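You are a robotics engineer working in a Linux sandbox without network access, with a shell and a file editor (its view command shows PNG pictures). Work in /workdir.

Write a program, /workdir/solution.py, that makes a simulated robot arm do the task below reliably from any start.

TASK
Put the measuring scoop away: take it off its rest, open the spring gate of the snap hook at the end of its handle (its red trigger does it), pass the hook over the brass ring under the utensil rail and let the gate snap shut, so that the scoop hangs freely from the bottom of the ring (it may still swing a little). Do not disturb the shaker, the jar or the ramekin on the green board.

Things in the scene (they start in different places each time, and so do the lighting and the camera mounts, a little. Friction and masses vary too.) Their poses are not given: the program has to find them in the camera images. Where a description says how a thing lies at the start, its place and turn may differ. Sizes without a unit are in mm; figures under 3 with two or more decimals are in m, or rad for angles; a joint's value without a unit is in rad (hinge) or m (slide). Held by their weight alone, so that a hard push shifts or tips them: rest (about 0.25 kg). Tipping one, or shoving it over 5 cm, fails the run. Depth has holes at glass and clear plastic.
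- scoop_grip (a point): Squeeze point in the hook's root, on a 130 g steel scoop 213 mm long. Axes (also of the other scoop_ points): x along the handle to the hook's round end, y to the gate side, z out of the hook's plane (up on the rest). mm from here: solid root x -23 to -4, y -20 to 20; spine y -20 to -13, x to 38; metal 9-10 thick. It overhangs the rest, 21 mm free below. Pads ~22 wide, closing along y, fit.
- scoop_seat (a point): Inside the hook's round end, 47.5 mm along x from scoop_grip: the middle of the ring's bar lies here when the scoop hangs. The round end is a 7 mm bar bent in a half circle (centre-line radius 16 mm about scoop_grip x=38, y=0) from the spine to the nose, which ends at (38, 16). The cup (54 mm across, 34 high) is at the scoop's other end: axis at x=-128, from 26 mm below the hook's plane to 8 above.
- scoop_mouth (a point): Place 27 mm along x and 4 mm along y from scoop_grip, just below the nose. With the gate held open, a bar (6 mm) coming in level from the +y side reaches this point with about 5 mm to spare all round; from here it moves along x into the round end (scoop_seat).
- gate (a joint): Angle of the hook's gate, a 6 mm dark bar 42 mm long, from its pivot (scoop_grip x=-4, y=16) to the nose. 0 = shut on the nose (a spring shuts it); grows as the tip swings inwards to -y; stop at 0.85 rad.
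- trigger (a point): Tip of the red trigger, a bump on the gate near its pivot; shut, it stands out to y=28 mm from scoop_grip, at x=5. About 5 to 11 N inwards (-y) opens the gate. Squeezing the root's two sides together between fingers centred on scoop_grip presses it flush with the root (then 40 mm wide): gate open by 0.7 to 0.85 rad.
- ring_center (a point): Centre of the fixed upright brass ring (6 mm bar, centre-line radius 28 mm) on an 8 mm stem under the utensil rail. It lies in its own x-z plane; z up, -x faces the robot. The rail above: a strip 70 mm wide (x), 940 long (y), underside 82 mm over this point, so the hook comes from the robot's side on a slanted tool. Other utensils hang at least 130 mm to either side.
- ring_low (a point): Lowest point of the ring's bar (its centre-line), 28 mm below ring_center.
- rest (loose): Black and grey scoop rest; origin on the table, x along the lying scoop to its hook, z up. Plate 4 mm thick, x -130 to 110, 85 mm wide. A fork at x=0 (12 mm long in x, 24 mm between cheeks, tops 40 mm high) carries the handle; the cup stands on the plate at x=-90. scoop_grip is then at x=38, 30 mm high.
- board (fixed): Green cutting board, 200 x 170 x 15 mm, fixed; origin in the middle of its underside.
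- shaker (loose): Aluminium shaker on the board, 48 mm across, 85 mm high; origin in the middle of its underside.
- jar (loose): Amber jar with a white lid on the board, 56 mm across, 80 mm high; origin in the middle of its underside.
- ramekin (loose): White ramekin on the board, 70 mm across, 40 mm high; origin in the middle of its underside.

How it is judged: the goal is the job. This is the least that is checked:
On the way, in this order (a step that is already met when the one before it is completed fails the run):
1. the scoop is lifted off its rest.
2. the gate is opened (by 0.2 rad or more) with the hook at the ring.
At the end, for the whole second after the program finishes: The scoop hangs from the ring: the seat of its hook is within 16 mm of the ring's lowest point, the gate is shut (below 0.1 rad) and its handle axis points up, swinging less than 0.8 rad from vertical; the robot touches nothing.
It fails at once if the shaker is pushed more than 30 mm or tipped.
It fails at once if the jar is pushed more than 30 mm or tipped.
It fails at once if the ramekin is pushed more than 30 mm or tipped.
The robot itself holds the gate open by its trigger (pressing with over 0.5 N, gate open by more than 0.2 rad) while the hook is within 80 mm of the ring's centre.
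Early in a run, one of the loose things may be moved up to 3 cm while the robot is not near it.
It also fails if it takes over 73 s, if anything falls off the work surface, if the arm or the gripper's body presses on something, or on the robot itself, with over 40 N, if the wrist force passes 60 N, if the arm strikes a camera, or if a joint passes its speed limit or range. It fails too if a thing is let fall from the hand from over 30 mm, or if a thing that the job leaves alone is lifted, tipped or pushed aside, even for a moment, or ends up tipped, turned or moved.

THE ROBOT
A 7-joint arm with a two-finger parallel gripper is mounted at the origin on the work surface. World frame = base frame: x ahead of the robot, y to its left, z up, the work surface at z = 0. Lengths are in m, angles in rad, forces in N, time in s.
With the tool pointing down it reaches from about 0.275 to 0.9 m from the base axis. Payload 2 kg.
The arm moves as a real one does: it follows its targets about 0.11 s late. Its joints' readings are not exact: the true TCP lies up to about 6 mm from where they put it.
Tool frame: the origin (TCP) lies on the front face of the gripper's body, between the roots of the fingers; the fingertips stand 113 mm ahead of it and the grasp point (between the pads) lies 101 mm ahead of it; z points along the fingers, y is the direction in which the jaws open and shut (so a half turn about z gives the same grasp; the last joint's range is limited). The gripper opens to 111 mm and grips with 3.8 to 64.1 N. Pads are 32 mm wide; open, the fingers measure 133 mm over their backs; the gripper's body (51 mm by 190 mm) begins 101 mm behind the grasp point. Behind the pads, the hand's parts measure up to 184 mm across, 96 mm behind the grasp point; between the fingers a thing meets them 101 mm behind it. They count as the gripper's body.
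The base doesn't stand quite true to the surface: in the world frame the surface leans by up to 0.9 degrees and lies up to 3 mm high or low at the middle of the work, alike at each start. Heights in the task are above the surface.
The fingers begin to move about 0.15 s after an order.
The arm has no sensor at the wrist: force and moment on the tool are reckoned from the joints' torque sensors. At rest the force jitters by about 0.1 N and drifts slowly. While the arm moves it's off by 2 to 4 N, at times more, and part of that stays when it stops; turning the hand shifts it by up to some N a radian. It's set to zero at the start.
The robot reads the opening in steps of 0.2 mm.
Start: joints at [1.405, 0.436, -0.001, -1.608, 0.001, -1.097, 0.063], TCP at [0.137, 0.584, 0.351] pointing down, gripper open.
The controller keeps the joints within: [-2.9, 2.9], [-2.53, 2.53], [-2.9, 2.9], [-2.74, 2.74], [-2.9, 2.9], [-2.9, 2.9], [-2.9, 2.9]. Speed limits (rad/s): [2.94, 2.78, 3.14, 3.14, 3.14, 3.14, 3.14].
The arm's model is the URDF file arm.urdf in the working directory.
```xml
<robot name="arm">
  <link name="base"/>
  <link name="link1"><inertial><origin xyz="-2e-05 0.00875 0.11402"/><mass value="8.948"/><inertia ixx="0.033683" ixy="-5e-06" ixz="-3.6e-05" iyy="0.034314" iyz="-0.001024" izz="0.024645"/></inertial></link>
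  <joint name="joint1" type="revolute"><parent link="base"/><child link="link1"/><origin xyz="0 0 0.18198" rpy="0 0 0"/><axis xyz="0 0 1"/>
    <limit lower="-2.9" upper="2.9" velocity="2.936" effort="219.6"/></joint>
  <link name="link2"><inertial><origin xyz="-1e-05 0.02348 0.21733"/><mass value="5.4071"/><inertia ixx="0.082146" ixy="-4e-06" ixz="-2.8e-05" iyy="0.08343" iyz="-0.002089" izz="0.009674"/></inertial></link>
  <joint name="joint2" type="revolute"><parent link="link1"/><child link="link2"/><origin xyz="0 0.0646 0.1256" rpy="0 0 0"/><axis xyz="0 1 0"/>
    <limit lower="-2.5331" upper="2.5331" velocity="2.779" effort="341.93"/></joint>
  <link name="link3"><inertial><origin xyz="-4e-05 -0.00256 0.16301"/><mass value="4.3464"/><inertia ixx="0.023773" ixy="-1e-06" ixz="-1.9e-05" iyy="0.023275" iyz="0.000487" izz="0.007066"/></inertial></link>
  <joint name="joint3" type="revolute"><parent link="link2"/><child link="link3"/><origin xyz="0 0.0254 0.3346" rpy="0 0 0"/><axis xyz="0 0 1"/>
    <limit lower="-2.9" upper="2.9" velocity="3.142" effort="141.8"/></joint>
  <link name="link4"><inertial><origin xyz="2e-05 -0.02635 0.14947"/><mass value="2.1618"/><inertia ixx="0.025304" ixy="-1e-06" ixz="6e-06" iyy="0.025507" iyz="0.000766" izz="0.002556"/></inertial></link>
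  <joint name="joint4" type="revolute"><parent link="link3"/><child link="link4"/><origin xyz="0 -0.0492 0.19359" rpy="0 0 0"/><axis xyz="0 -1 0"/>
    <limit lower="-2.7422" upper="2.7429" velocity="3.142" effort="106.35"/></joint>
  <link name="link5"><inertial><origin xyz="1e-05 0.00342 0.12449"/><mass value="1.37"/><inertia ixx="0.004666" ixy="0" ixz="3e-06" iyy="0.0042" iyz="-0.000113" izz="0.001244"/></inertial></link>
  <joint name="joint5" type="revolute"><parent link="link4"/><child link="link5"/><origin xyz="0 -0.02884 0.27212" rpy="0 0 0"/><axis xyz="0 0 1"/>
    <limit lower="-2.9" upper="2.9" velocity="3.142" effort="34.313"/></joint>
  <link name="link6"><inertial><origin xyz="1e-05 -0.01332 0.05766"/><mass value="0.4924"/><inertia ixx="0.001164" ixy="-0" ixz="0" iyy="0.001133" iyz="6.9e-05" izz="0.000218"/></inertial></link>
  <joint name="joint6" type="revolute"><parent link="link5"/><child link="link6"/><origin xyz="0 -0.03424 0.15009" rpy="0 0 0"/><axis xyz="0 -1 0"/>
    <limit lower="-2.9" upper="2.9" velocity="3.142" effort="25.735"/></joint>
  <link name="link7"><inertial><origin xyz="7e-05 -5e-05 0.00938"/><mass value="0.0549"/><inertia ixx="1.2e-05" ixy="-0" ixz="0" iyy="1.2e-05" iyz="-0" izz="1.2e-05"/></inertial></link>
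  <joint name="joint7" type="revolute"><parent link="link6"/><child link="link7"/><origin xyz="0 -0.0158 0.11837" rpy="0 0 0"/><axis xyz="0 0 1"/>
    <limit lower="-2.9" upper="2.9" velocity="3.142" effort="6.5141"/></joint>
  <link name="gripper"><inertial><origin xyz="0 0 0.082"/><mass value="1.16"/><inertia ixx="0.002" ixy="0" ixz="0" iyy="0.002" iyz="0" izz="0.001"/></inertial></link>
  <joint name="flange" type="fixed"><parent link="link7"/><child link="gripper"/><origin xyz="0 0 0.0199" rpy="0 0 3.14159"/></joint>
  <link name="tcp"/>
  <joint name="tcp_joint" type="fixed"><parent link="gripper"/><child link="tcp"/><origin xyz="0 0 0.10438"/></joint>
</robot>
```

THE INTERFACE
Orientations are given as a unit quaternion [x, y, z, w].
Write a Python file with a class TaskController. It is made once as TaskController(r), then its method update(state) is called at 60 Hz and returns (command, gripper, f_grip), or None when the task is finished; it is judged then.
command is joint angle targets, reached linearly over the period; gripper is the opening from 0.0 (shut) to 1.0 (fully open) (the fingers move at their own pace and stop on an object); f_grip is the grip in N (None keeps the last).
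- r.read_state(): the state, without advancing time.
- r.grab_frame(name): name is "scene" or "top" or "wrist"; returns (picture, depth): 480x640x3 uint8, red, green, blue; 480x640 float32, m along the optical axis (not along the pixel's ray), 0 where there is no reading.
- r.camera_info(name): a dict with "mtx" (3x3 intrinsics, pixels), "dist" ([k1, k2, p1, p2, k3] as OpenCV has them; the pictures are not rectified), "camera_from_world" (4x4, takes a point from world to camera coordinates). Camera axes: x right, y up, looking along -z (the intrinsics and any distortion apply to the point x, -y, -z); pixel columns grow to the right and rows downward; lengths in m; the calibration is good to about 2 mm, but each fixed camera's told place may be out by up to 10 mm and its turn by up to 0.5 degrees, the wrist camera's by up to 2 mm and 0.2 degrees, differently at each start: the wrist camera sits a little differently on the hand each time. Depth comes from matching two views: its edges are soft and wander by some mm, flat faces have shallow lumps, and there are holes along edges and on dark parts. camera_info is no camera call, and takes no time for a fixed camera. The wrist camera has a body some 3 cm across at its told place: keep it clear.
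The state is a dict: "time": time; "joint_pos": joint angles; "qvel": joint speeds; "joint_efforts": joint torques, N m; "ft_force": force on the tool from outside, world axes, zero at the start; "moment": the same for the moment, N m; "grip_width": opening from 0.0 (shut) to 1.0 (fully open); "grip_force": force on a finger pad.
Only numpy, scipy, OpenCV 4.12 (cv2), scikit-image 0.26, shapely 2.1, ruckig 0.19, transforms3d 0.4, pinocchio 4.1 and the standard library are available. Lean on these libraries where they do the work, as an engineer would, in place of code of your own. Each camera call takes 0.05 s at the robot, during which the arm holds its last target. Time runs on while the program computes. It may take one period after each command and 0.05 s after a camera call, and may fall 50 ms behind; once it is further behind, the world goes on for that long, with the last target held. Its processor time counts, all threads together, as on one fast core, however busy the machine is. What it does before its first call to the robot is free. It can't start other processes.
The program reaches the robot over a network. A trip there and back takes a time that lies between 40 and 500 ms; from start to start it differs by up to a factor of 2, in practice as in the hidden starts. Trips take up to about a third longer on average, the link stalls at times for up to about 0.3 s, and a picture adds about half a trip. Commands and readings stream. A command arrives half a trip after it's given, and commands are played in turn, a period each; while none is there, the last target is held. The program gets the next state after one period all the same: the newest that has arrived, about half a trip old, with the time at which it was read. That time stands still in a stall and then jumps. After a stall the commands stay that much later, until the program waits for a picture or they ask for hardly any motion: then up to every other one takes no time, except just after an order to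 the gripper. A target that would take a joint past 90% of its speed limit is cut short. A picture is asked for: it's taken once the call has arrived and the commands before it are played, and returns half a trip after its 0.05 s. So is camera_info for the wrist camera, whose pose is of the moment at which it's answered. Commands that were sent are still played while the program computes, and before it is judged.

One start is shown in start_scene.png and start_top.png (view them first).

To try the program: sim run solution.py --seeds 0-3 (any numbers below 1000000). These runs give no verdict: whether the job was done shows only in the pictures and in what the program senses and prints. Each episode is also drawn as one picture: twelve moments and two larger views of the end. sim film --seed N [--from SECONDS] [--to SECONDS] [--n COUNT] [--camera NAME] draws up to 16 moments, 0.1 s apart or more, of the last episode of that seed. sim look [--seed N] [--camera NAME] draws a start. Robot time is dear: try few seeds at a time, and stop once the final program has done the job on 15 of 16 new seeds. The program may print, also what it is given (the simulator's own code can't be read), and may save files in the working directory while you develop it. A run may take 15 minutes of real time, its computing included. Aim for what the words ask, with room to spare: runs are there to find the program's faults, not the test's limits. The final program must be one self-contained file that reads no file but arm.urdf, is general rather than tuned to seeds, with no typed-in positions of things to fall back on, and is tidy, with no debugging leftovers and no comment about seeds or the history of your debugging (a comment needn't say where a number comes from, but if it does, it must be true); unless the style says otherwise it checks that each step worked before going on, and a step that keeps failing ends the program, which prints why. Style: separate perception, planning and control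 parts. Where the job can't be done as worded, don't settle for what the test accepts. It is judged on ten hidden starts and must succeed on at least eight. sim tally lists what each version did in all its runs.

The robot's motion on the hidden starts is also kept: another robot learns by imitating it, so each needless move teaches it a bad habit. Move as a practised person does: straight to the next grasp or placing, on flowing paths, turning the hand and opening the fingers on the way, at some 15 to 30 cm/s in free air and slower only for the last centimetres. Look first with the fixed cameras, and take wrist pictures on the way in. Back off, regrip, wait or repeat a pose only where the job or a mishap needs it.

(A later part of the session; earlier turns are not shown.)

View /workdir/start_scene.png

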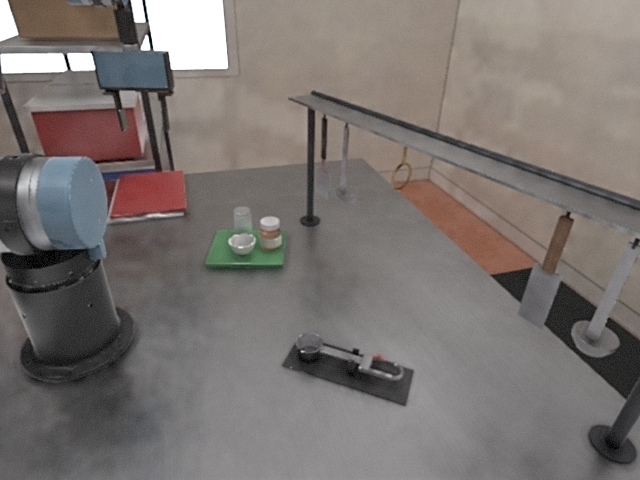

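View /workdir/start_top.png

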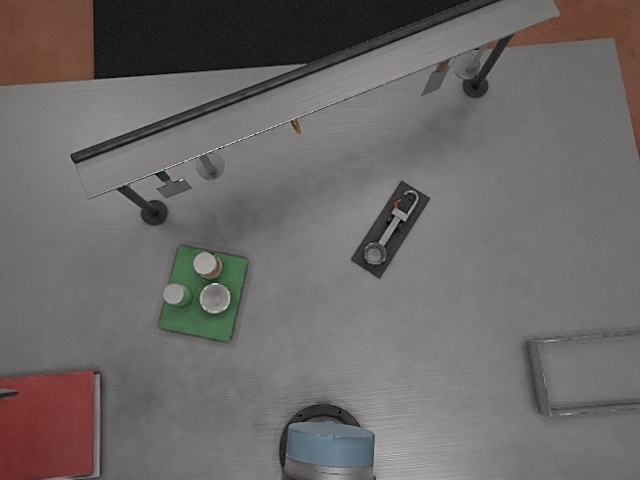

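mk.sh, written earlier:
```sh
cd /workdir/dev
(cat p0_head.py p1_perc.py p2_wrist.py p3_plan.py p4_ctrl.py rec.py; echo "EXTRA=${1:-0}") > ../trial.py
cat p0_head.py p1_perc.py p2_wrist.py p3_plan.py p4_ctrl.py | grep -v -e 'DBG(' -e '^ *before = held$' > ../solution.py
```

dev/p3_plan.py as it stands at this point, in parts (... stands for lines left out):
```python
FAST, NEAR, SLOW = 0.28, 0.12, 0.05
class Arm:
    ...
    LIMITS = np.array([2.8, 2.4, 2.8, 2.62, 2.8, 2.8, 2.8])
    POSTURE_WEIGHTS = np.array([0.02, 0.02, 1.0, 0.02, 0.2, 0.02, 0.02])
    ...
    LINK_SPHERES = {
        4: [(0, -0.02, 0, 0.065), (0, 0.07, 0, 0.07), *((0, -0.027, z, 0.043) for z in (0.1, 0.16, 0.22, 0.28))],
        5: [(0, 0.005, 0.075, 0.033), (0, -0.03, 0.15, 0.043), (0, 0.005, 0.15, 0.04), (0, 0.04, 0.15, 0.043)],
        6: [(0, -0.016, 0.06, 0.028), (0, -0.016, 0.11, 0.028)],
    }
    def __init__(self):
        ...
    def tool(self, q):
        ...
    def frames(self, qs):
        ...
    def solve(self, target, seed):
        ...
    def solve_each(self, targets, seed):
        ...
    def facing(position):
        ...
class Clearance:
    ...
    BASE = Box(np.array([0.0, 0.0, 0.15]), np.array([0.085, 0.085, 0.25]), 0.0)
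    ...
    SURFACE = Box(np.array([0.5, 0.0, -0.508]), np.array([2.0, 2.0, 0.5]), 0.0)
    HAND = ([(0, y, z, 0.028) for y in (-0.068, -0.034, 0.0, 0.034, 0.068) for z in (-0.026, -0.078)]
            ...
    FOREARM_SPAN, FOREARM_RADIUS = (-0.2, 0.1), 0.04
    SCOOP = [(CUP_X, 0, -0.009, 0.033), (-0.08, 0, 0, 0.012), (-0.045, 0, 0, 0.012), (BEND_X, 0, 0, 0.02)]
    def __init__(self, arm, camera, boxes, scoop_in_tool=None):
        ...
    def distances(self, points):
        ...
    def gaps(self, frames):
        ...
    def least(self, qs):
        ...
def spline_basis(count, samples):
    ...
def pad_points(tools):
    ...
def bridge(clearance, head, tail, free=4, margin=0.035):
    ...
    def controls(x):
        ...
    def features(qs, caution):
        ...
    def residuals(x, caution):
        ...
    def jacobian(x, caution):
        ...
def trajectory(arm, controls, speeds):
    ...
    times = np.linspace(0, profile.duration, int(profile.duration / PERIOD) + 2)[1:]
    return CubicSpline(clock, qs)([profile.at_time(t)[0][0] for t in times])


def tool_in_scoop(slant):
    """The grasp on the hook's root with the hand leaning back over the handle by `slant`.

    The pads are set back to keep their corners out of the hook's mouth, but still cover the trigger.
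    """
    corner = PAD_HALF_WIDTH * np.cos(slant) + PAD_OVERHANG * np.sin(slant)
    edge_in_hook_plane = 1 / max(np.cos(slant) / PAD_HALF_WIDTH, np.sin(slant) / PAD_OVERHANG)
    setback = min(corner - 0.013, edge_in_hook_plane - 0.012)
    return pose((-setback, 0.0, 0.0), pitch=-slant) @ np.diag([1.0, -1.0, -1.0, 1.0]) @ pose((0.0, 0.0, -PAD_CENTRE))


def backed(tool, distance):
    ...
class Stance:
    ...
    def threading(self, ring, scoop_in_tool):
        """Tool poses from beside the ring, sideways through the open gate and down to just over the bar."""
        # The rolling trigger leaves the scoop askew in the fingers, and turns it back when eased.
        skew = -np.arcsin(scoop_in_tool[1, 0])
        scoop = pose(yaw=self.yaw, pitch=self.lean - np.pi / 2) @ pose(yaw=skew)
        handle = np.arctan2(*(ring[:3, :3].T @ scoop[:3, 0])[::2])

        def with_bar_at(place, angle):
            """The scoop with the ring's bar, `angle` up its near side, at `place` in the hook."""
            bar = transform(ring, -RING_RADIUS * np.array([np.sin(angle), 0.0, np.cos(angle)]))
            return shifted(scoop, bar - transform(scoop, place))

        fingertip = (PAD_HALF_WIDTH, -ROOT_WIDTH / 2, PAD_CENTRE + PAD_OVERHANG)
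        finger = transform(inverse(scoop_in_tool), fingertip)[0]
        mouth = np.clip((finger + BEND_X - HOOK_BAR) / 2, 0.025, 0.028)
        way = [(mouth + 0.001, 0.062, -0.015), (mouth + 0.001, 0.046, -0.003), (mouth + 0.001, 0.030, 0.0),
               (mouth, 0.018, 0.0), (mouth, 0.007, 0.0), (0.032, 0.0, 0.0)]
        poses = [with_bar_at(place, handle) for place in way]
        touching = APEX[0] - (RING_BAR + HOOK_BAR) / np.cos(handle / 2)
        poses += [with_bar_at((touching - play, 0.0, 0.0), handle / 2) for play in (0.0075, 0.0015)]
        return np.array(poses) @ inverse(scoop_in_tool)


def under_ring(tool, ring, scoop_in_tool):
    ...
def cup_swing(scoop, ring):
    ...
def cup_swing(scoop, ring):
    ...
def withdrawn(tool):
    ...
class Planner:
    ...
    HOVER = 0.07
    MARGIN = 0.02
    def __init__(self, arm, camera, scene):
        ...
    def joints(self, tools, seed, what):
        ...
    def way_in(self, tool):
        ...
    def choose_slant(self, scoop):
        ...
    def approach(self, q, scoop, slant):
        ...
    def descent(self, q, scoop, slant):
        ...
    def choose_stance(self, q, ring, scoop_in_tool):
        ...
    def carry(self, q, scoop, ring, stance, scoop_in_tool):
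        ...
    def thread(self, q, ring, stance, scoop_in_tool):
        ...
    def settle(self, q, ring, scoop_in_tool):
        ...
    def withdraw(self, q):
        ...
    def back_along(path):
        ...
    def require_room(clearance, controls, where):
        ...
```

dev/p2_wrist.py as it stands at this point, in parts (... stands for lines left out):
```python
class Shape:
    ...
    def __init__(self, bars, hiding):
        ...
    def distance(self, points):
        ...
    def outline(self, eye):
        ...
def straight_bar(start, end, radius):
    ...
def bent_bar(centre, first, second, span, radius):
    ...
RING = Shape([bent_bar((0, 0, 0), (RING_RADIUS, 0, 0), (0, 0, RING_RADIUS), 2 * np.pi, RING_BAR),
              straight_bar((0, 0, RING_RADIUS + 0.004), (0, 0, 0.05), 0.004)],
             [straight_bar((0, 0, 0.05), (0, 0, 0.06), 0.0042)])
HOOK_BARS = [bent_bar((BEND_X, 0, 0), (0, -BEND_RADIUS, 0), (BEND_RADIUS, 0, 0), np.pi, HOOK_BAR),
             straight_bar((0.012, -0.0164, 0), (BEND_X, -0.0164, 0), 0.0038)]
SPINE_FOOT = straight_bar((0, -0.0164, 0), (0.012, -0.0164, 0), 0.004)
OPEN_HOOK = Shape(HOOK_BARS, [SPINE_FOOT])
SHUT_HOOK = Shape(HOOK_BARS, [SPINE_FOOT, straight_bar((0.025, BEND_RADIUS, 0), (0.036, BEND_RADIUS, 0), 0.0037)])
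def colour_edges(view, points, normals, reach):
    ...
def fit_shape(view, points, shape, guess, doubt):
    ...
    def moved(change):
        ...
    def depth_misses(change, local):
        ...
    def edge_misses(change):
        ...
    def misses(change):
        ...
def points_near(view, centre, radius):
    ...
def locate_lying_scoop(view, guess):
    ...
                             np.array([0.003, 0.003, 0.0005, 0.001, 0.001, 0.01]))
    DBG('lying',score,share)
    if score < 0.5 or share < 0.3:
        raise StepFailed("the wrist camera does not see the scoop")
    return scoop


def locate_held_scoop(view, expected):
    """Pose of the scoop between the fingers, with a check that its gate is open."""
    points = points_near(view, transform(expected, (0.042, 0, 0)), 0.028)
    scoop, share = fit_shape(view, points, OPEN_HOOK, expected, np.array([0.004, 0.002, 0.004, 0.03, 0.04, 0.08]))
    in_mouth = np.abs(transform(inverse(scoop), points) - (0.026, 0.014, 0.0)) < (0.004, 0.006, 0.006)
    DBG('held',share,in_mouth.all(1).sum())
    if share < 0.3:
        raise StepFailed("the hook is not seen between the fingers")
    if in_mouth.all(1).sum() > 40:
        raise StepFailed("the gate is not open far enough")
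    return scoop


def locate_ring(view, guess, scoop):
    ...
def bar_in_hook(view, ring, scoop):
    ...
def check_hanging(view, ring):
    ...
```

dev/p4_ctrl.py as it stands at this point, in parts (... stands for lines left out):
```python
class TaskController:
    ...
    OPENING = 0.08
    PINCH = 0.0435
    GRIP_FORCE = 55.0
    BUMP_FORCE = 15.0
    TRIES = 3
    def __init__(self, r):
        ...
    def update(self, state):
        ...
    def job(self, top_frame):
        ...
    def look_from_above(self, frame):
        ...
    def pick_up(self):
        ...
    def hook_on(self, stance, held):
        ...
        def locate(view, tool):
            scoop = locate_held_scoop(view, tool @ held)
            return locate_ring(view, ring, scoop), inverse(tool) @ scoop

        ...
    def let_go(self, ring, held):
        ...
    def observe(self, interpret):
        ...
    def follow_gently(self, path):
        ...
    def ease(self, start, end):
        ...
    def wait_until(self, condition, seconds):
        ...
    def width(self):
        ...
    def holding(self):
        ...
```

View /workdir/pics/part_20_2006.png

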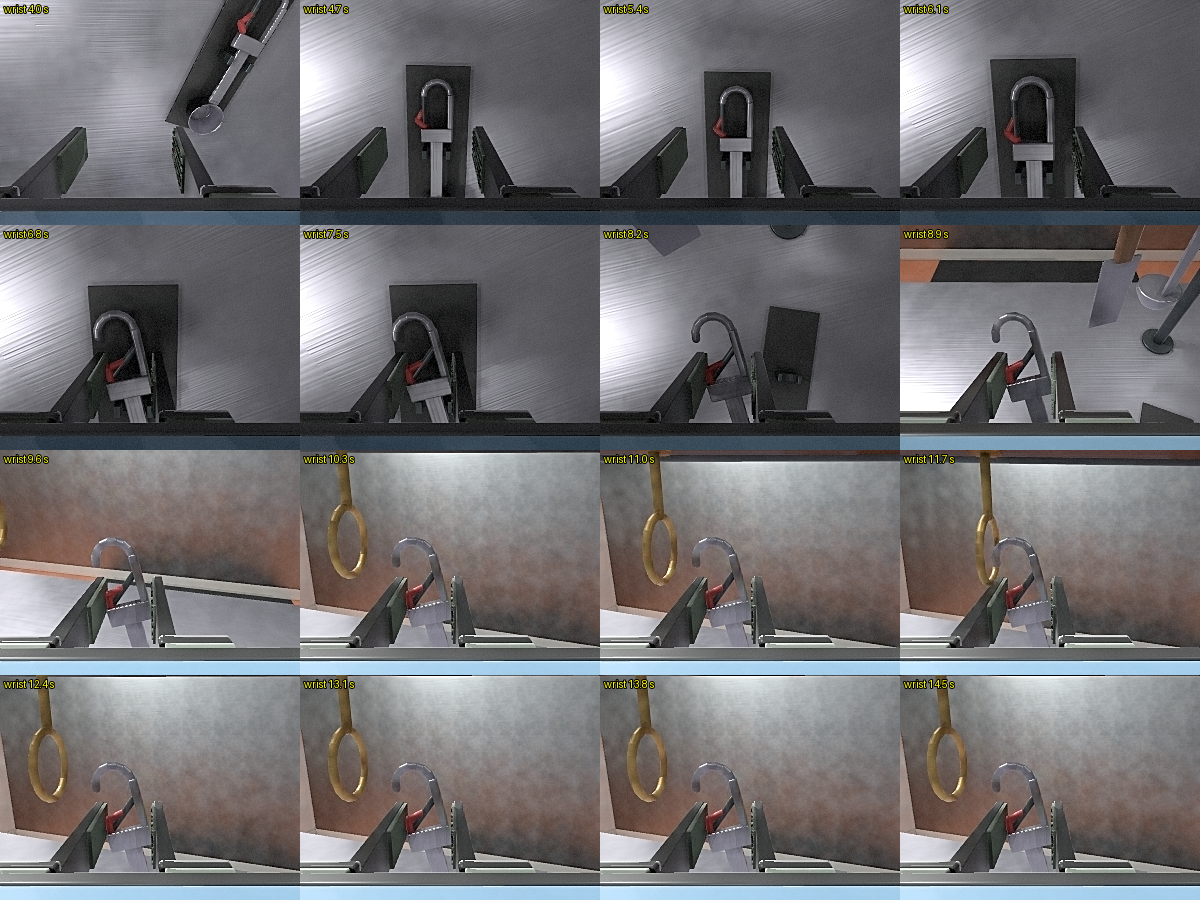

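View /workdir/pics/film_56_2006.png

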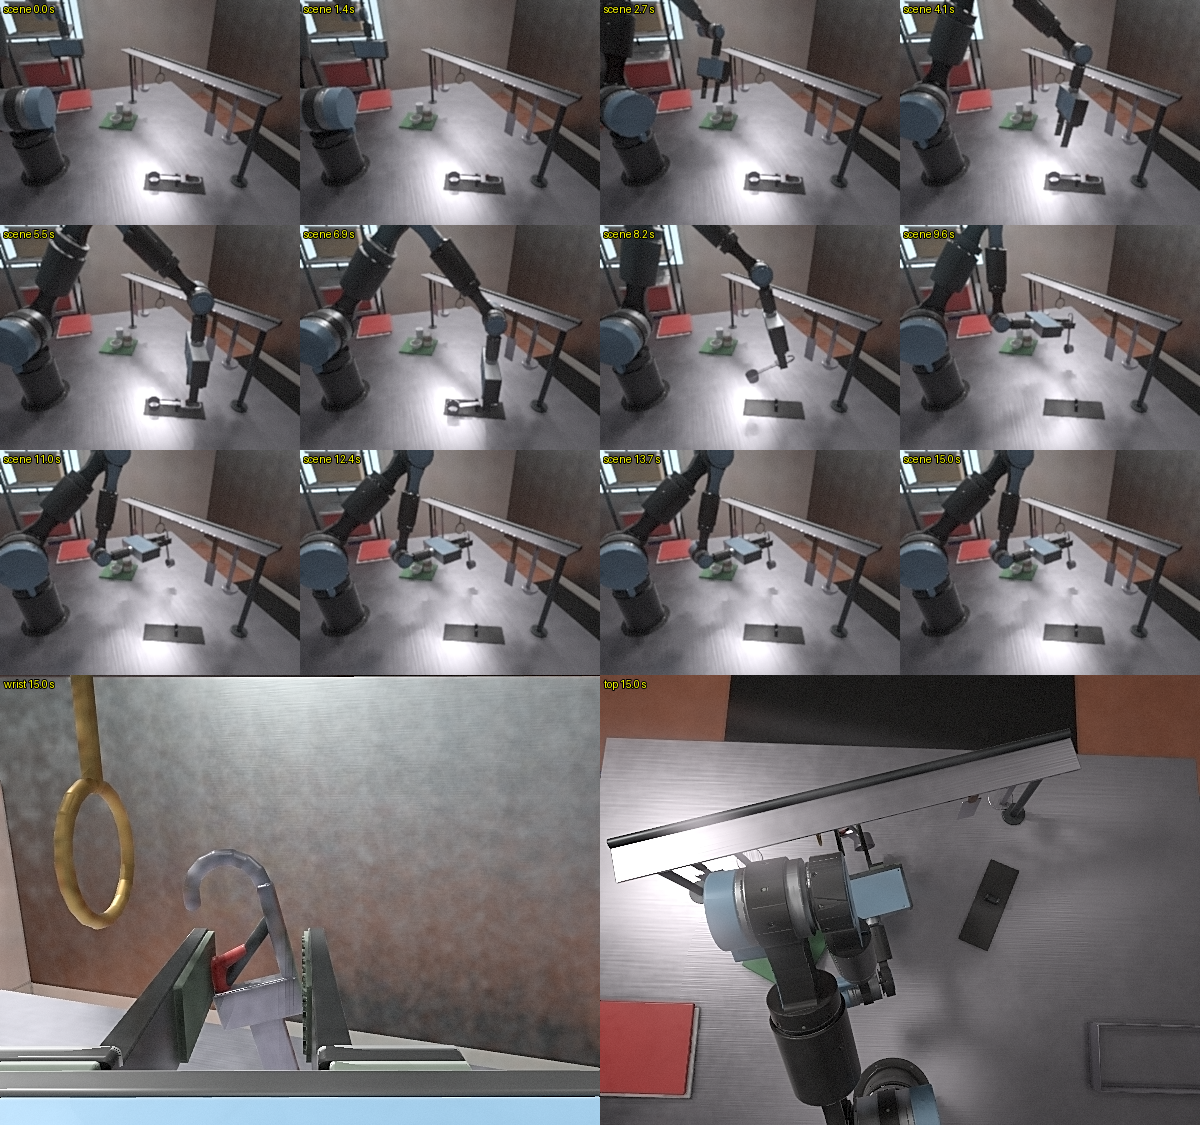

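```bash
cd /workdir; sim film --seed 2006 --camera wrist --from 6.2 --to 7.0 --n 9; sim run trial.py --seeds 2006; cat dev/rp.py; cat dev/draw.py
```

View /workdir/pics/part_21_2006.png

```text
picture: /workdir/pics/part_21_2006.png
seed 2006: ran (15.07 s, 0.57 s of it while the program computed)
  peaks (forces smoothed over 0.04 s; joint_speed as a share of its limit): {'wrist_N': 42.91, 'joint_speed': 0.5}
  printed:
      dbg ridge 0.125 0.003 0.058 0.059 0.062 0.069 z 0.155 0.131 0.148 0.124
      dbg lying 0.869 0.864
      dbg slant 0.0 -16.1 2.3 -1.1 0.3 0.9 -1.6
      dbg stance 0.0 0.0
      dbg held 0.906 0.0
      dbg ring 0.912
      dbg inhand -6.7 2.8 0.6 -0.4 0.4 14.1 ring -17.1 1.8 -2.3 0.0 -0.0 -0.7
      dbg held 0.905 118.0
      dbg held 0.886 113.0
      dbg held 0.88 120.0
    Stopped: the gate is not open far enough.
      end at 13.3167
    /workdir/data/run_1799222163729008648.pkl
seed 2006 drawn, picture: /workdir/pics/film_57_2006.png
1 run
import pickle,glob,time,sys
exec(''.join(open(f).read() for f in('p0_head.py','p1_perc.py','p2_wrist.py','p3_plan.py','draw.py')))
os.chdir('/workdir'); __file__='/workdir/x.py'
np.set_printoptions(precision=1,suppress=True,linewidth=190)
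arm=Arm(); rows=[]
_fs=fit_shape; fits=[]
def fit_shape(*a):
    r=_fs(*a); fits.append(r[0]); return r
F=sorted(glob.glob('data/run*'))[int(sys.argv[1]):int(sys.argv[2])]
for f in F:
  print(f)
  try:
    D=pickle.load(open(f,'rb')); fr=D['frames']; I=D['infos']; WL=Lens(I['wrist'])
    s=survey(View(fr[0][1],Lens(I['top']),inverse(I['top']['camera_from_world'])))
    W=[(View(x[1],WL,arm.tool(x[2]['joint_pos'])@D['mount']),arm.tool(x[2]['joint_pos'])) for x in fr[1:]]
    row=[]; sc=locate_lying_scoop(W[0][0],s.scoop); row.append(overlay(W[0][0],sc,S=2,o=(180,100),size=(220,260)))
    sl=Planner(arm,D['mount'][:3,3],s).choose_slant(sc) if len(W)<2 else np.arctan2(*( (inverse(sc)@W[0][1])[[0,2],2]*(1,-1)))
    v,T=W[1]; h=locate_held_scoop(v,T@inverse(tool_in_scoop(sl))); r=locate_ring(v,s.ring,h); row.append(overlay(v,h,r,S=2,o=(40,70),size=(320,260)))
    print('   ring',desc(s.ring,r)); held=inverse(T)@h; v,T=W[2]; b=bar_in_hook(v,r,T@held); print('   bar',b*1000,'ringshift',desc(r,fits[-1]),'hook',desc(T@held,fits[-2])); row.append(overlay(v,fits[-2],fits[-1],S=2,o=(170,40),size=(220,260)))
    v,T=W[-1]
    try: check_hanging(v,r)
    except StepFailed as e: print(e)
    row.append(overlay(v,fits[-1],r,S=2,o=(170,60),size=(220,260)))
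    rows.append(np.hstack(row))
  except Exception as e: print('ERR',repr(e))
im=np.vstack(rows); cv2.imwrite('m.png',(255*(im/255.)**.7).astype(np.uint8))
def tube(im,v,T,pts,r,c,S,o):
    P=transform(T,pts); t=np.gradient(P,axis=0); n=np.cross(t,P-v.camera[:3,3]); n/=np.linalg.norm(n,axis=1)[:,None]
    for s in(-1,1):
        for u in v.project(P+s*r*n): cv2.circle(im,(int((u[0]-o[0]+.5)*S),int((u[1]-o[1]+.5)*S)),1,c,-1)
def overlay(v,scoop=None,ring=None,S=2,o=(40,100),size=(340,300)):
    im=cv2.resize(v.colour[o[1]:o[1]+size[1],o[0]:o[0]+size[0],::-1],None,fx=S,fy=S,interpolation=cv2.INTER_CUBIC)
    if scoop is not None:
        a=np.linspace(-np.pi/2,np.pi/2,20); tube(im,v,scoop,np.c_[.038+.016*np.cos(a),.016*np.sin(a),0*a],.0035,(0,255,0),S,o)
        a=np.linspace(0,.038,10); tube(im,v,scoop,np.c_[a,0*a-.016,0*a],.004,(0,255,0),S,o)
        a=np.linspace(-.02,.02,10)
        for x in(-.023,-.004): tube(im,v,scoop,np.c_[0*a+x,a,0*a+.005],0,(0,255,0),S,o)
    if ring is not None:
        a=np.linspace(0,6.28,50); tube(im,v,ring,.028*np.c_[np.sin(a),0*a,np.cos(a)],.003,(255,0,0),S,o)
    return im
def desc(A,B):
    D=inverse(A)@B; return np.r_[D[:3,3]*1000,np.degrees(pin.log3(D[:3,:3]))].round(1)

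def DBG(*a): print('    dbg',*[round(float(x),3) if not isinstance(x,str) else x for x in a])
def mkview(e): return View(e[0],Lens(e[1]),e[2])
```

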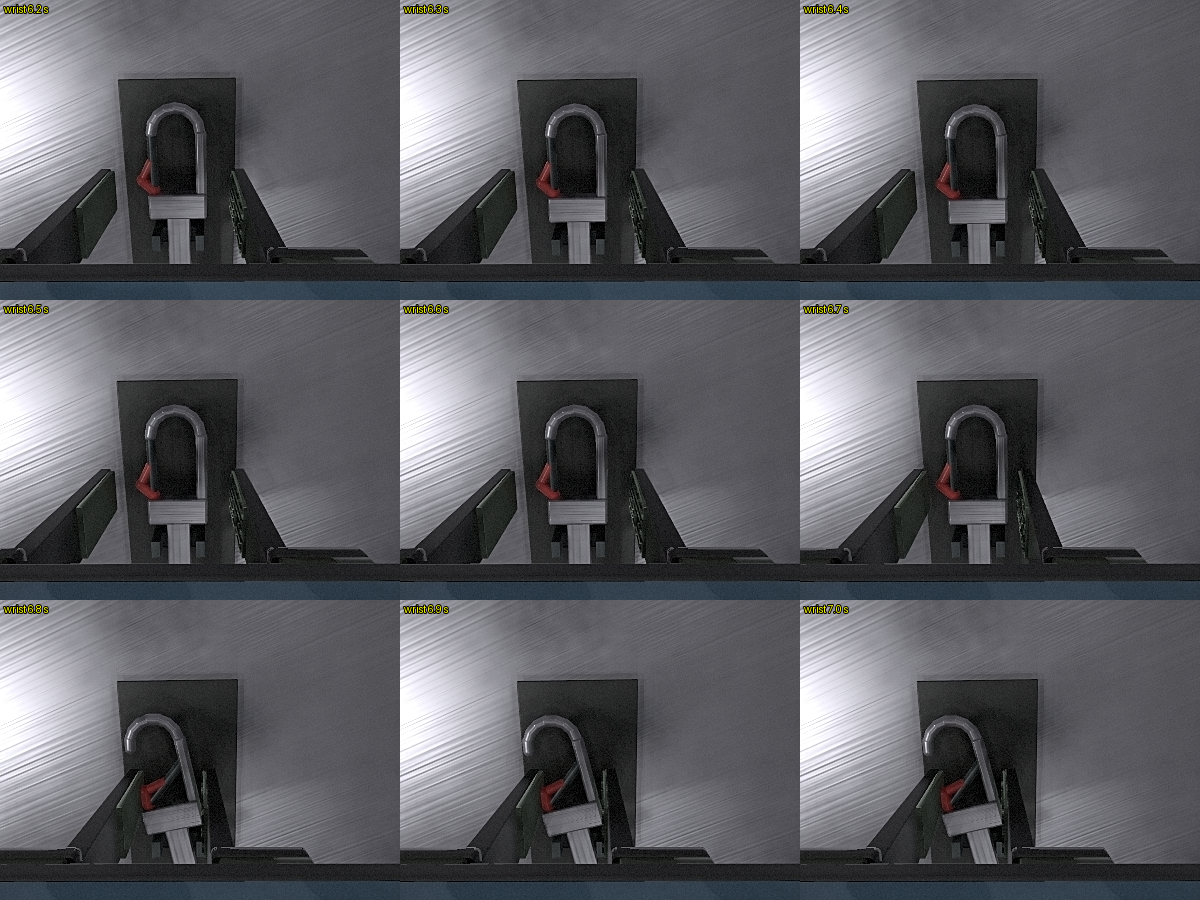

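```bash
cd /workdir/dev; export OMP_NUM_THREADS=1; cat > t15.py <<'E'
import pickle,glob,time,sys
exec(''.join(open(f).read() for f in('p0_head.py','p1_perc.py','p2_wrist.py','p3_plan.py','draw.py')))
os.chdir('/workdir'); __file__='/workdir/x.py'
np.set_printoptions(precision=1,suppress=True,linewidth=190)
arm=Arm(); DBG=lambda *a:0; ims=[]
for f in sorted(glob.glob('data/run*')):
  try:
    D=pickle.load(open(f,'rb')); fr=D['frames']; I=D['infos']; WL=Lens(I['wrist'])
    CUP_RADIUS=.001; s=survey(View(fr[0][1],Lens(I['top']),inverse(I['top']['camera_from_world'])))  if 0 else None
  except Exception as e: print(e)
  CUP_RADIUS=.027; HANGING_CUP=np.array([0,0,9.])
  if len(fr)<3: continue
  s=survey(View(fr[0][1],Lens(I['top']),inverse(I['top']['camera_from_world'])))
  W=[(View(x[1],WL,arm.tool(x[2]['joint_pos'])@D['mount']),arm.tool(x[2]['joint_pos'])) for x in fr[1:]]
  sc=locate_lying_scoop(W[0][0],s.scoop)
  g=[i for i,l in enumerate(D['log']) if l[2]==0][0]; Tg=arm.tool(np.array(D['log'][g+12][0]['joint_pos'])); 
  sl=np.arctan2(*( (inverse(sc)@Tg)[[0,2],2]*(1,-1)))
  v,T=W[1]
  try: h=locate_held_scoop(v,T@inverse(tool_in_scoop(sl)))
  except StepFailed as e: print(e); continue
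  print(f[9:],'slant',round(np.degrees(sl)),'grasp err',desc(Tg@inverse(tool_in_scoop(sl)),sc),'inhand',desc(T@inverse(tool_in_scoop(sl)),h),'w',round(fr[2][2]['grip_width']*111,1))
  ims.append(cv2.resize(v.colour[150:440,200:420,::-1],None,fx=1.3,fy=1.3))
r=locate_ring(v,s.ring,h); held=inverse(T)@h
for st,q,g in D['log']:
    if st['time']>fr[2][2]['time']+.8 and st['time']<12 and round(st['time']*60)%2==0:
        T=arm.tool(np.array(st['joint_pos'])); B=RING.bars[RING.bars[:,2]<0,:3]; b=transform(inverse(T@held)@r,B); k=np.argmin(abs(b[:,2]))
        print(round(st['time'],2),b[k]*1e3,transform(held,b[k])*1e3,(T@held)[:3,:3].T@np.array(st['ft_force']),round(st['grip_width']*111,1))
print([round(l[0]['grip_width']*111,1) for l in D['log'] if 6.5<l[0]['time']<7.2])
ims+= [0*ims[0]]*(-len(ims)%6); cv2.imwrite('m.png',(255*(np.vstack([np.hstack(ims[i:i+6]) for i in range(0,len(ims),6)])/255.)**.7).astype(np.uint8))
E
python3 t15.py
```

View /workdir/m.png

```text
1799220953242094685.pkl slant 0 grasp err [-0.1  0.3 -0.6  0.  -0.  -0. ] inhand [-4.6 -0.2  1.1 -0.3  0.1  3.1] w 39.3
1799220954626488678.pkl slant 57 grasp err [ 3.7 -0.  -0.3 -0.  -0.  -0. ] inhand [ 0.6 -0.2 -0.2 -0.2  0.8  4.1] w 39.5
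1799221308863757042.pkl slant 0 grasp err [ 0.8 -0.  -0.5 -0.  -0.   0. ] inhand [-1.8  1.   1.2 -0.5  0.4  5.4] w 39.7
1799221309701396150.pkl slant 51 grasp err [ 4.8  0.2  1.2 -0.   0.   0. ] inhand [-0.1  0.1 -0.9 -0.3  1.1  4.1] w 39.7
1799221309781795160.pkl slant 30 grasp err [ 1.7  0.2 -0.4  0.   0.   0. ] inhand [-3.7 -0.1  0.1 -0.3  0.3  3.3] w 39.7
1799221310484870187.pkl slant 57 grasp err [ 5.8 -0.1  0.8  0.1  0.  -0.1] inhand [ 7.8 -0.2  0.  -1.1  0.6 -2.2] w 39.7
1799221508164914803.pkl slant 0 grasp err [-0.3  0.3 -0.7  0.   0.   0. ] inhand [-4.4  1.6  1.7 -0.4  0.   5.6] w 39.3
1799221508180801557.pkl slant 27 grasp err [ 0.3 -0.4 -0.  -0.1 -0.  -0. ] inhand [-5.3 -0.5  0.2 -0.1  0.5  4.1] w 39.5
1799221508648735684.pkl slant 60 grasp err [ 1.   0.1  0.5  0.1 -0.  -0. ] inhand [ 1.7  1.1  0.5 -0.4  0.2  3.4] w 39.7
1799221596760863261.pkl slant 66 grasp err [ 0.9  0.5 -0.5  0.   0.   0. ] inhand [-5.1 -0.9 -2.3  0.3  1.   3.2] w 39.1
1799221791929900075.pkl slant 66 grasp err [ 0.8  0.3 -0.5  0.  -0.   0. ] inhand [-4.6 -1.6 -2.2  0.   0.8  2.2] w 39.1
1799222163729008648.pkl slant 0 grasp err [-0.2  0.2 -0.7  0.   0.   0. ] inhand [-6.7  2.8  0.5 -0.4  0.4 14.2] w 40.7
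11.1 [28.1 38.4  0.2] [ 14.2 -47.  100.8] [ 0.4 -2.9 -0.6] 40.7
11.12 [27.4 36.   0.2] [ 14.1 -44.4 100.7] [-0.2 -2.5  0.3] 40.7
11.18 [26.8 31.6 -0.3] [ 14.6 -40.  101.2] [-0.  -2.8  0.2] 40.7
11.18 [26.8 31.6 -0.3] [ 14.6 -40.  101.2] [-0.  -2.8  0.2] 40.7
11.19 [26.8 30.2 -0.2] [ 14.9 -38.7 101.1] [ 0.1 -3.  -0. ] 40.7
11.21 [26.9 28.8 -0.1] [ 15.3 -37.4 101. ] [ 0.9 -3.1 -0.2] 40.7
11.22 [27.  27.5  0.1] [ 15.8 -36.  100.8] [ 0.1 -3.5 -0. ] 40.7
11.27 [27.2 24.9  0.3] [ 16.6 -33.6 100.6] [  1.9 -19.1   2.4] 40.5
11.3 [27.2 24.9  0.3] [ 16.6 -33.7 100.6] [  1.7 -17.3   0.3] 40.5
11.33 [27.2 24.8  0.3] [ 16.6 -33.5 100.6] [  2.6 -23.9  -0.9] 40.5
11.38 [27.2 24.8  0.3] [ 16.7 -33.5 100.6] [  2.7 -27.6  -1.1] 40.4
11.39 [27.2 24.7  0.3] [ 16.7 -33.5 100.6] [  2.6 -29.7  -1.5] 40.4
11.43 [27.2 24.7  0.3] [ 16.7 -33.4 100.6] [  2.1 -32.5  -1.7] 40.4
11.47 [27.2 24.6  0.3] [ 16.7 -33.3 100.6] [  1.6 -37.5  -3.5] 40.4
11.49 [27.2 24.6  0.3] [ 16.7 -33.3 100.6] [  1.3 -38.9  -3.6] 40.4
11.51 [27.2 24.6  0.3] [ 16.7 -33.3 100.6] [  1.2 -40.5  -4.2] 40.4
11.53 [27.2 24.5  0.3] [ 16.7 -33.3 100.6] [  1.3 -42.5  -4.6] 40.4
11.53 [27.2 24.5  0.3] [ 16.7 -33.3 100.6] [  1.2 -43.6  -4.8] 40.4
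11.57 [27.2 24.5  0.3] [ 16.7 -33.2 100.6] [  1.4 -46.9  -5.7] 40.4
11.57 [27.3 24.3  0.3] [ 16.8 -33.  100.6] [  1.2 -39.5  -5.4] 40.4
11.57 [27.3 24.3  0.3] [ 16.8 -33.  100.6] [  1.2 -39.5  -5.4] 40.4
11.59 [27.3 24.2  0.3] [ 16.8 -33.  100.6] [  0.9 -47.8  -5.3] 40.2
11.61 [27.3 24.2  0.3] [ 16.8 -33.  100.6] [  1.6 -47.5  -5.7] 40.4
11.62 [27.3 24.2  0.2] [ 16.8 -33.  100.6] [  1.6 -46.3  -6. ] 40.4
11.67 [27.3 24.3  0.3] [ 16.8 -33.  100.6] [  2.4 -42.7  -4.9] 40.4
11.72 [27.3 24.4  0.3] [ 16.9 -33.2 100.5] [ -2.2 -43.2   0.4] 40.4
11.77 [27.4 24.5  0.3] [ 16.9 -33.3 100.5] [  2.2 -37.    0.1] 40.4
11.8 [27.4 24.6  0.3] [ 16.9 -33.4 100.5] [  2.2 -33.8   0.7] 40.4
11.82 [27.4 24.6  0.3] [ 16.9 -33.4 100.5] [  2.4 -30.8   2. ] 40.4
11.9 [27.4 24.8  0.4] [ 16.8 -33.6 100.5] [  3.5 -21.5   3.6] 40.5
11.93 [27.5 24.8  0.4] [ 16.9 -33.6 100.5] [  3.3 -17.8   3.6] 40.5
11.93 [27.5 24.8  0.4] [ 16.9 -33.6 100.5] [  3.9 -17.    3.8] 40.5
11.97 [27.6 24.9  0.4] [ 17.  -33.7 100.5] [  4.5 -12.7   4. ] 40.5
[80.0, 80.0, 80.0, 80.0, 79.0, 76.7, 73.7, 70.2, 68.3, 66.2, 62.0, 57.7, 53.3, 53.3, 48.6, 45.3, 40.5, 40.5, 40.5, 40.5, 40.5, 40.5, 40.5, 40.5, 40.5, 40.5, 40.5, 40.5, 40.5, 40.5, 40.5, 40.5, 40.5, 40.5, 40.5, 40.5]
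```

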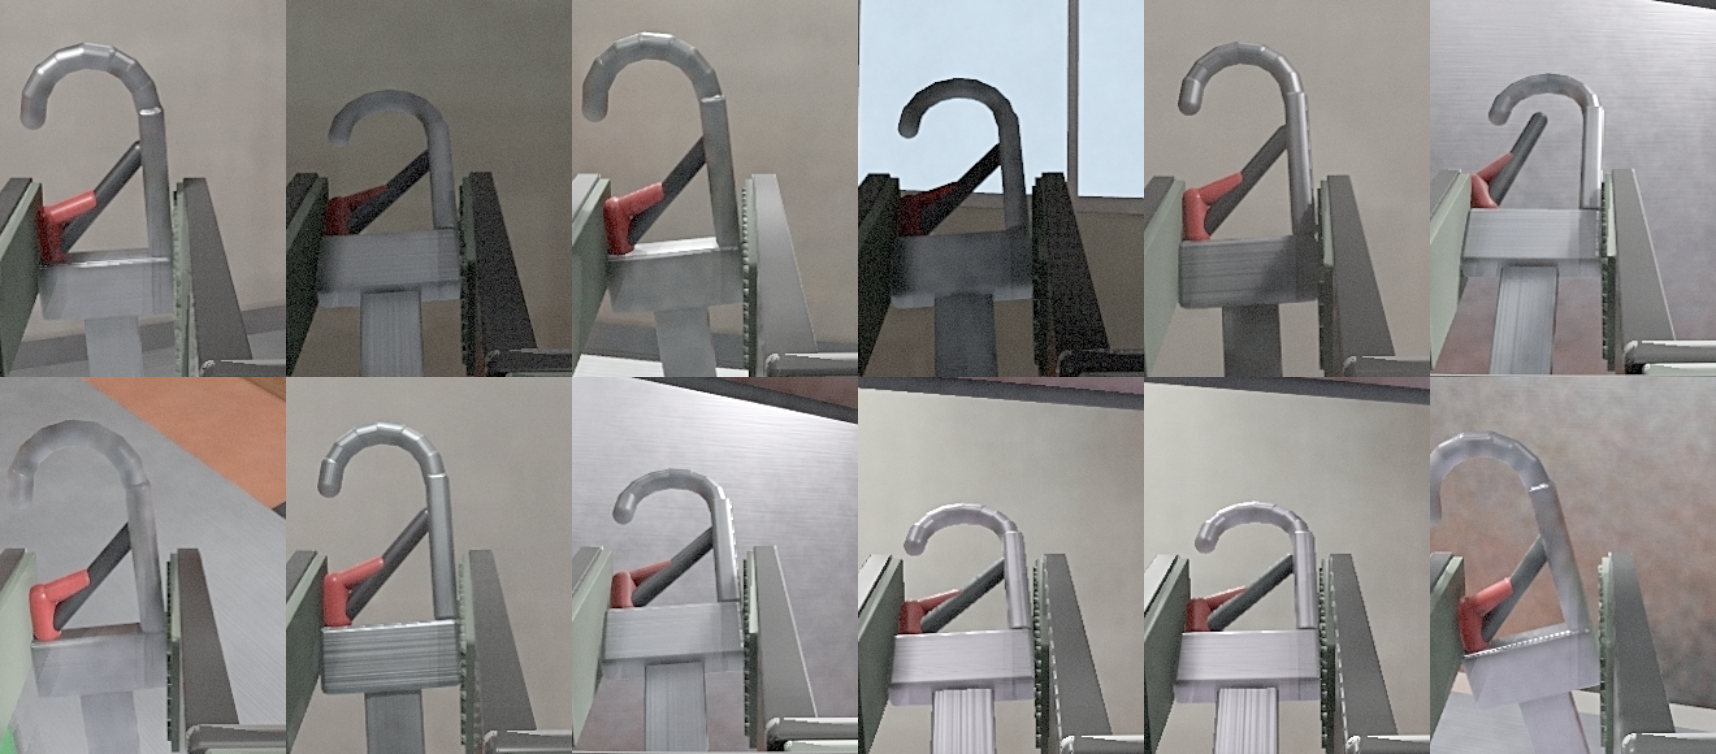

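```bash
cd /workdir/dev; export OMP_NUM_THREADS=1; grep -n -A14 "^def locate_held_scoop" p2_wrist.py; python3 - <<'E'
s=open('p3_plan.py').read()
a=s.index('    corner = PAD_HALF_WIDTH * np.cos(slant)'); b=s.index('    return pose((-setback')
s=s[:a]+'''    edge_in_hook_plane = 1 / max(np.cos(slant) / PAD_HALF_WIDTH, np.sin(slant) / PAD_OVERHANG)
    setback = edge_in_hook_plane - 0.011
'''+s[b:]
s=s.replace("The pads are set back to keep their corners out of the hook's mouth","The pads are set back to keep them out of the hook's mouth")
a=s.index('        fingertip = (PAD_HALF_WIDTH'); b=s.index('        poses = [with_bar_at(place, handle)')
s=s[:a]+'''        # The bar comes in along the finger's edge, a little nearer to the round nose than to the finger.
        outwards, across = np.array([[np.sin(skew), np.cos(skew), 0.0], [np.cos(skew), -np.sin(skew), 0.0]])
        finger = transform(inverse(scoop_in_tool), (PAD_HALF_WIDTH, 0.0, PAD_CENTRE + PAD_OVERHANG))
        room = (NOSE - finger) @ across - HOOK_BAR - 2 * RING_BAR
        mouth = NOSE - (HOOK_BAR + RING_BAR + np.clip(0.4 * room, 0.002, 0.005)) * across
        way = [mouth + distance * outwards - (0.0, 0.0, short)
               for distance, short in ((0.046, 0.015), (0.03, 0.003), (0.014, 0.0), (0.002, 0.0), (-0.009, 0.0))]
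        way.append((0.032, 0.0, 0.0))
'''+s[b:]
open('p3_plan.py','w').write(s)
s=open('p0_head.py').read()
s=s.replace("SEAT = ","NOSE = np.array([BEND_X, BEND_RADIUS, 0.0])\nSEAT = ")
open('p0_head.py','w').write(s)
s=open('p2_wrist.py').read()
s=s.replace('''def locate_held_scoop(view, expected):''','''def locate_held_scoop(view, tool, expected):''')
s=s.replace('''    points = points_near(view, transform(expected, (0.042, 0, 0)), 0.028)
''','''    points = points_near(view, transform(expected, (0.042, 0, 0)), 0.028)
    x, _, z = transform(inverse(tool), points).T
    points = points[(x > PAD_HALF_WIDTH + 0.005) | (z > PAD_CENTRE + PAD_OVERHANG + 0.005)]
''')
open('p2_wrist.py','w').write(s)
s=open('p4_ctrl.py').read()
s=s.replace("locate_held_scoop(view, tool @ held)","locate_held_scoop(view, tool, tool @ held)")
open('p4_ctrl.py','w').write(s)
E
cat > t16.py <<'E'
import pickle,glob,time,sys
exec(''.join(open(f).read() for f in('p0_head.py','p1_perc.py','p2_wrist.py','p3_plan.py','draw.py')))
os.chdir('/workdir'); __file__='/workdir/x.py'
np.set_printoptions(precision=1,suppress=True,linewidth=190)
arm=Arm(); HANGING_CUP0=HANGING_CUP
def DBG(*a):
    if a[0]=='held': print('held',np.round(a[1:],2),end=' ')
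for f in sorted(glob.glob('data/run*')):
  D=pickle.load(open(f,'rb')); fr=D['frames']; I=D['infos']; WL=Lens(I['wrist'])
  if len(fr)<3: continue
  HANGING_CUP=np.array([0,0,9.]); s=survey(View(fr[0][1],Lens(I['top']),inverse(I['top']['camera_from_world']))); HANGING_CUP=HANGING_CUP0
  W=[(View(x[1],WL,arm.tool(x[2]['joint_pos'])@D['mount']),arm.tool(x[2]['joint_pos'])) for x in fr[1:]]
  sc=locate_lying_scoop(W[0][0],s.scoop)
  g=[i for i,l in enumerate(D['log']) if l[2]==0][0]; Tg=arm.tool(np.array(D['log'][g+12][0]['joint_pos'])); 
  sl=np.arctan2(*( (inverse(sc)@Tg)[[0,2],2]*(1,-1))); nom=inverse(tool_in_scoop(sl))
  v,T=W[1]; h=locate_held_scoop(v,T,T@nom); r=locate_ring(v,s.ring,h); held=inverse(T)@h
  P=Planner(arm,D['mount'][:3,3],s); q=np.array(fr[2][2]['joint_pos']); st=Stance(np.arccos(h[2,0]/np.hypot(h[2,0],h[2,2])),np.arctan2(T[0,1],-T[1,1]))
  print('slant',round(np.degrees(sl)),desc(T@nom,h),end=' ')
  for hh in (held, nom@pose((-.0067,.0028,0),.247)):
    path=P.thread(q,r,st,hh); dn=[];df=[]
    for x in path:
      Tt=arm.tool(x); b=transform(inverse(Tt@hh)@r,RING.bars[:,:3]); dn.append(OPEN_HOOK.distance(b).min()-.0065)
      t=transform(hh,b); df.append(np.linalg.norm(np.maximum(np.abs(t-(0,-.026,.06))-(.016,.006,.053),0),axis=1).min()-.003)
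    print('| hook',round(min(dn[:int(len(dn)*.6)])*1e3,1),'finger',round(min(df)*1e3,1),len(path),end=' ')
  print()
for v,T in W[2:]: print(desc(T@nom,locate_held_scoop(v,T,T@held)))
# shut gate must still be noticed: use the hanging picture of an earlier run's lying view
v,T=W[0]
try: locate_held_scoop(v,sc@tool_in_scoop(0),sc)
except StepFailed as e: print(e)
E
python3 t16.py;  python3 st.py 1 100 | grep -v -e ridge -e weak -e "^slant [0-9]"
```

```text
126:def locate_held_scoop(view, expected):
127-    """Pose of the scoop between the fingers, with a check that its gate is open."""
128-    points = points_near(view, transform(expected, (0.042, 0, 0)), 0.028)
129-    scoop, share = fit_shape(view, points, OPEN_HOOK, expected, np.array([0.004, 0.002, 0.004, 0.03, 0.04, 0.08]))
130-    in_mouth = np.abs(transform(inverse(scoop), points) - (0.026, 0.014, 0.0)) < (0.004, 0.006, 0.006)
131-    DBG('held',share,in_mouth.all(1).sum())
132-    if share < 0.3:
133-        raise StepFailed("the hook is not seen between the fingers")
134-    if in_mouth.all(1).sum() > 40:
135-        raise StepFailed("the gate is not open far enough")
136-    return scoop
137-
138-
139-def locate_ring(view, guess, scoop):
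140-    """Pose of the ring in a wrist picture that also shows the held scoop, at the pose `scoop`."""
held [0.8 0. ] slant 0 [-6.6 -0.4  1.  -0.1  0.   3.2] | hook 4.0 finger 6.0 95 | hook 2.3 finger 3.4 91 
held [0.9 0. ] slant 57 [-0.3 -0.2 -0.3 -0.3  0.7  4. ] | hook 4.7 finger 7.8 104 | hook 2.0 finger 0.4 99 
held [1. 0.] slant 0 [-3.8  0.9  1.1 -0.4  0.2  5.5] | hook 4.8 finger 7.2 100 | hook 2.3 finger 3.4 97 
held [1. 0.] slant 51 [-1.   0.  -1.1 -0.4  0.9  4.4] | hook 4.5 finger 7.3 104 | hook 1.9 finger -0.3 102 
held [0.8 0. ] slant 30 [-4.7 -0.2  0.1 -0.4  0.3  3.3] | hook 4.2 finger 6.3 104 | hook 2.0 finger 2.4 99 
held [ 0.9 16. ] slant 57 [ 6.9 -0.2 -0.1 -1.   0.4 -2.2] | hook 5.0 finger 13.6 100 | hook 2.0 finger 0.6 93 
held [0.9 0. ] slant 0 [-6.4  1.6  1.8 -0.4 -0.   5.6] | hook 3.8 finger 5.6 97 | hook 2.3 finger 3.3 95 
held [0.8 0. ] slant 27 [-6.3 -0.3  0.2 -0.3  0.5  3.6] | hook 3.3 finger 5.2 95 | hook 1.9 finger 2.0 95 
held [0.9 0. ] slant 60 [ 0.8  0.8  0.6 -0.2  0.4  3.8] | hook 5.0 finger 8.6 97 | hook 1.9 finger 1.0 94 
held [0.8 0. ] slant 66 [-6.1 -1.  -2.3  0.1  1.   3.3] | hook 2.5 finger 6.0 103 | hook 2.0 finger 1.3 99 
held [0.8 0. ] slant 66 [-5.7 -1.5 -2.3  0.1  0.8  2. ] | hook 2.8 finger 6.4 103 | hook 2.0 finger 1.3 98 
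held [0.9 0. ] slant 0 [-8.6  2.8  0.6 -0.3  0.3 14.1] | hook 2.0 finger 1.9 95 | hook 2.3 finger 3.5 95 
held [0.9 0. ] [-8.6  2.6  0.3 -0.5  0.9 14.6]
held [0.9 0. ] [-8.6  2.6  0.2 -0.6  0.8 14.7]
held [0.9 0. ] [-8.6  2.7  0.5 -0.6  0.8 14.6]
held [  0.9 149. ] the gate is not open far enough
Counter({'ok': 89, 'slant': 11})
slant lean gap_a gap_d gap_c gap_t len_a len_c T_c qd qdd q4 cpu
[[ 0.    0.   20.55  7.66 11.14  8.99  1.    1.04  2.15  1.41  3.58  2.39  0.11]
 [ 0.    0.   24.49 20.08 16.44 15.91  1.    1.08  2.35  1.5   4.14  2.43  0.11]
 [ 0.    0.   38.48 23.67 25.6  60.74  1.01  1.15  2.7   1.57  5.66  2.6   0.14]
 [19.2   5.   61.27 24.47 27.25 65.71  1.01  1.17  2.86  1.58  7.45  2.62  0.18]
 [54.   35.   93.95 24.89 28.8  67.71  1.02  1.21  3.01  1.59 11.21  2.63  0.26]
 [66.   45.   94.89 25.13 29.04 68.97  1.02  1.32  3.12  1.59 23.    2.65  0.33]]
```

```bash
cd /workdir/dev; sh mk.sh 0; awk 'length>120' ../solution.py; cd ..; sim run trial.py --seeds 102,2006 | grep -v drawn; sim film --seed 2006 --camera wrist --from 10.4 --to 15 --n 16; sim tally | tail -1
```

View /workdir/pics/part_22_2006.png

```text
seed 102: ran (14.93 s, 0.85 s of it while the program computed)
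  peaks (forces smoothed over 0.04 s; joint_speed as a share of its limit): {'wrist_N': 3.19, 'joint_speed': 0.47}
  printed:
      dbg ridge 0.11 0.004 0.133 0.062 0.06 z 0.137 0.161 0.125
      dbg lying 0.867 0.688
      dbg slant 57.0 -7.1 -13.9 -0.7 -0.8 0.3 -0.0
      dbg stance 35.0 -32.0
      dbg held 0.908 0.0
      dbg ring 0.905
      dbg inhand -0.7 0.8 -0.3 -0.3 0.7 4.1 ring -16.1 -4.7 -3.2 -0.0 0.1 0.0
      dbg seat 0.746 0.802
      dbg bar 45.694 -0.652 -0.313
      dbg hang 0.656 0.0 0.002 0.198
    The scoop hangs from the ring.
      end at 13.1417
    /workdir/data/run_1799222307509833448.pkl
seed 2006: ran (16.69 s, 0.75 s of it while the program computed)
  peaks (forces smoothed over 0.04 s; joint_speed as a share of its limit): {'wrist_N': 5.84, 'joint_speed': 0.5}
  printed:
      dbg ridge 0.125 0.003 0.058 0.059 0.062 0.069 z 0.155 0.131 0.148 0.124
      dbg lying 0.87 0.85
      dbg slant 0.0 -16.1 2.4 -1.1 0.3 0.9 -1.6
      dbg stance 0.0 0.0
      dbg held 0.906 0.0
      dbg ring 0.94
      dbg inhand -5.2 2.6 1.3 -0.2 0.1 10.8 ring -17.1 1.9 -2.4 0.1 0.1 -0.8
      dbg seat 0.819 0.871
      dbg bar 43.163 0.791 -0.166
      dbg hang 0.789 0.0 0.001 0.162
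    The scoop hangs from the ring.
      end at 14.8083
    /workdir/data/run_1799222307865878569.pkl
2 run
picture: /workdir/pics/part_22_2006.png
The program as it stands hasn't run.
```

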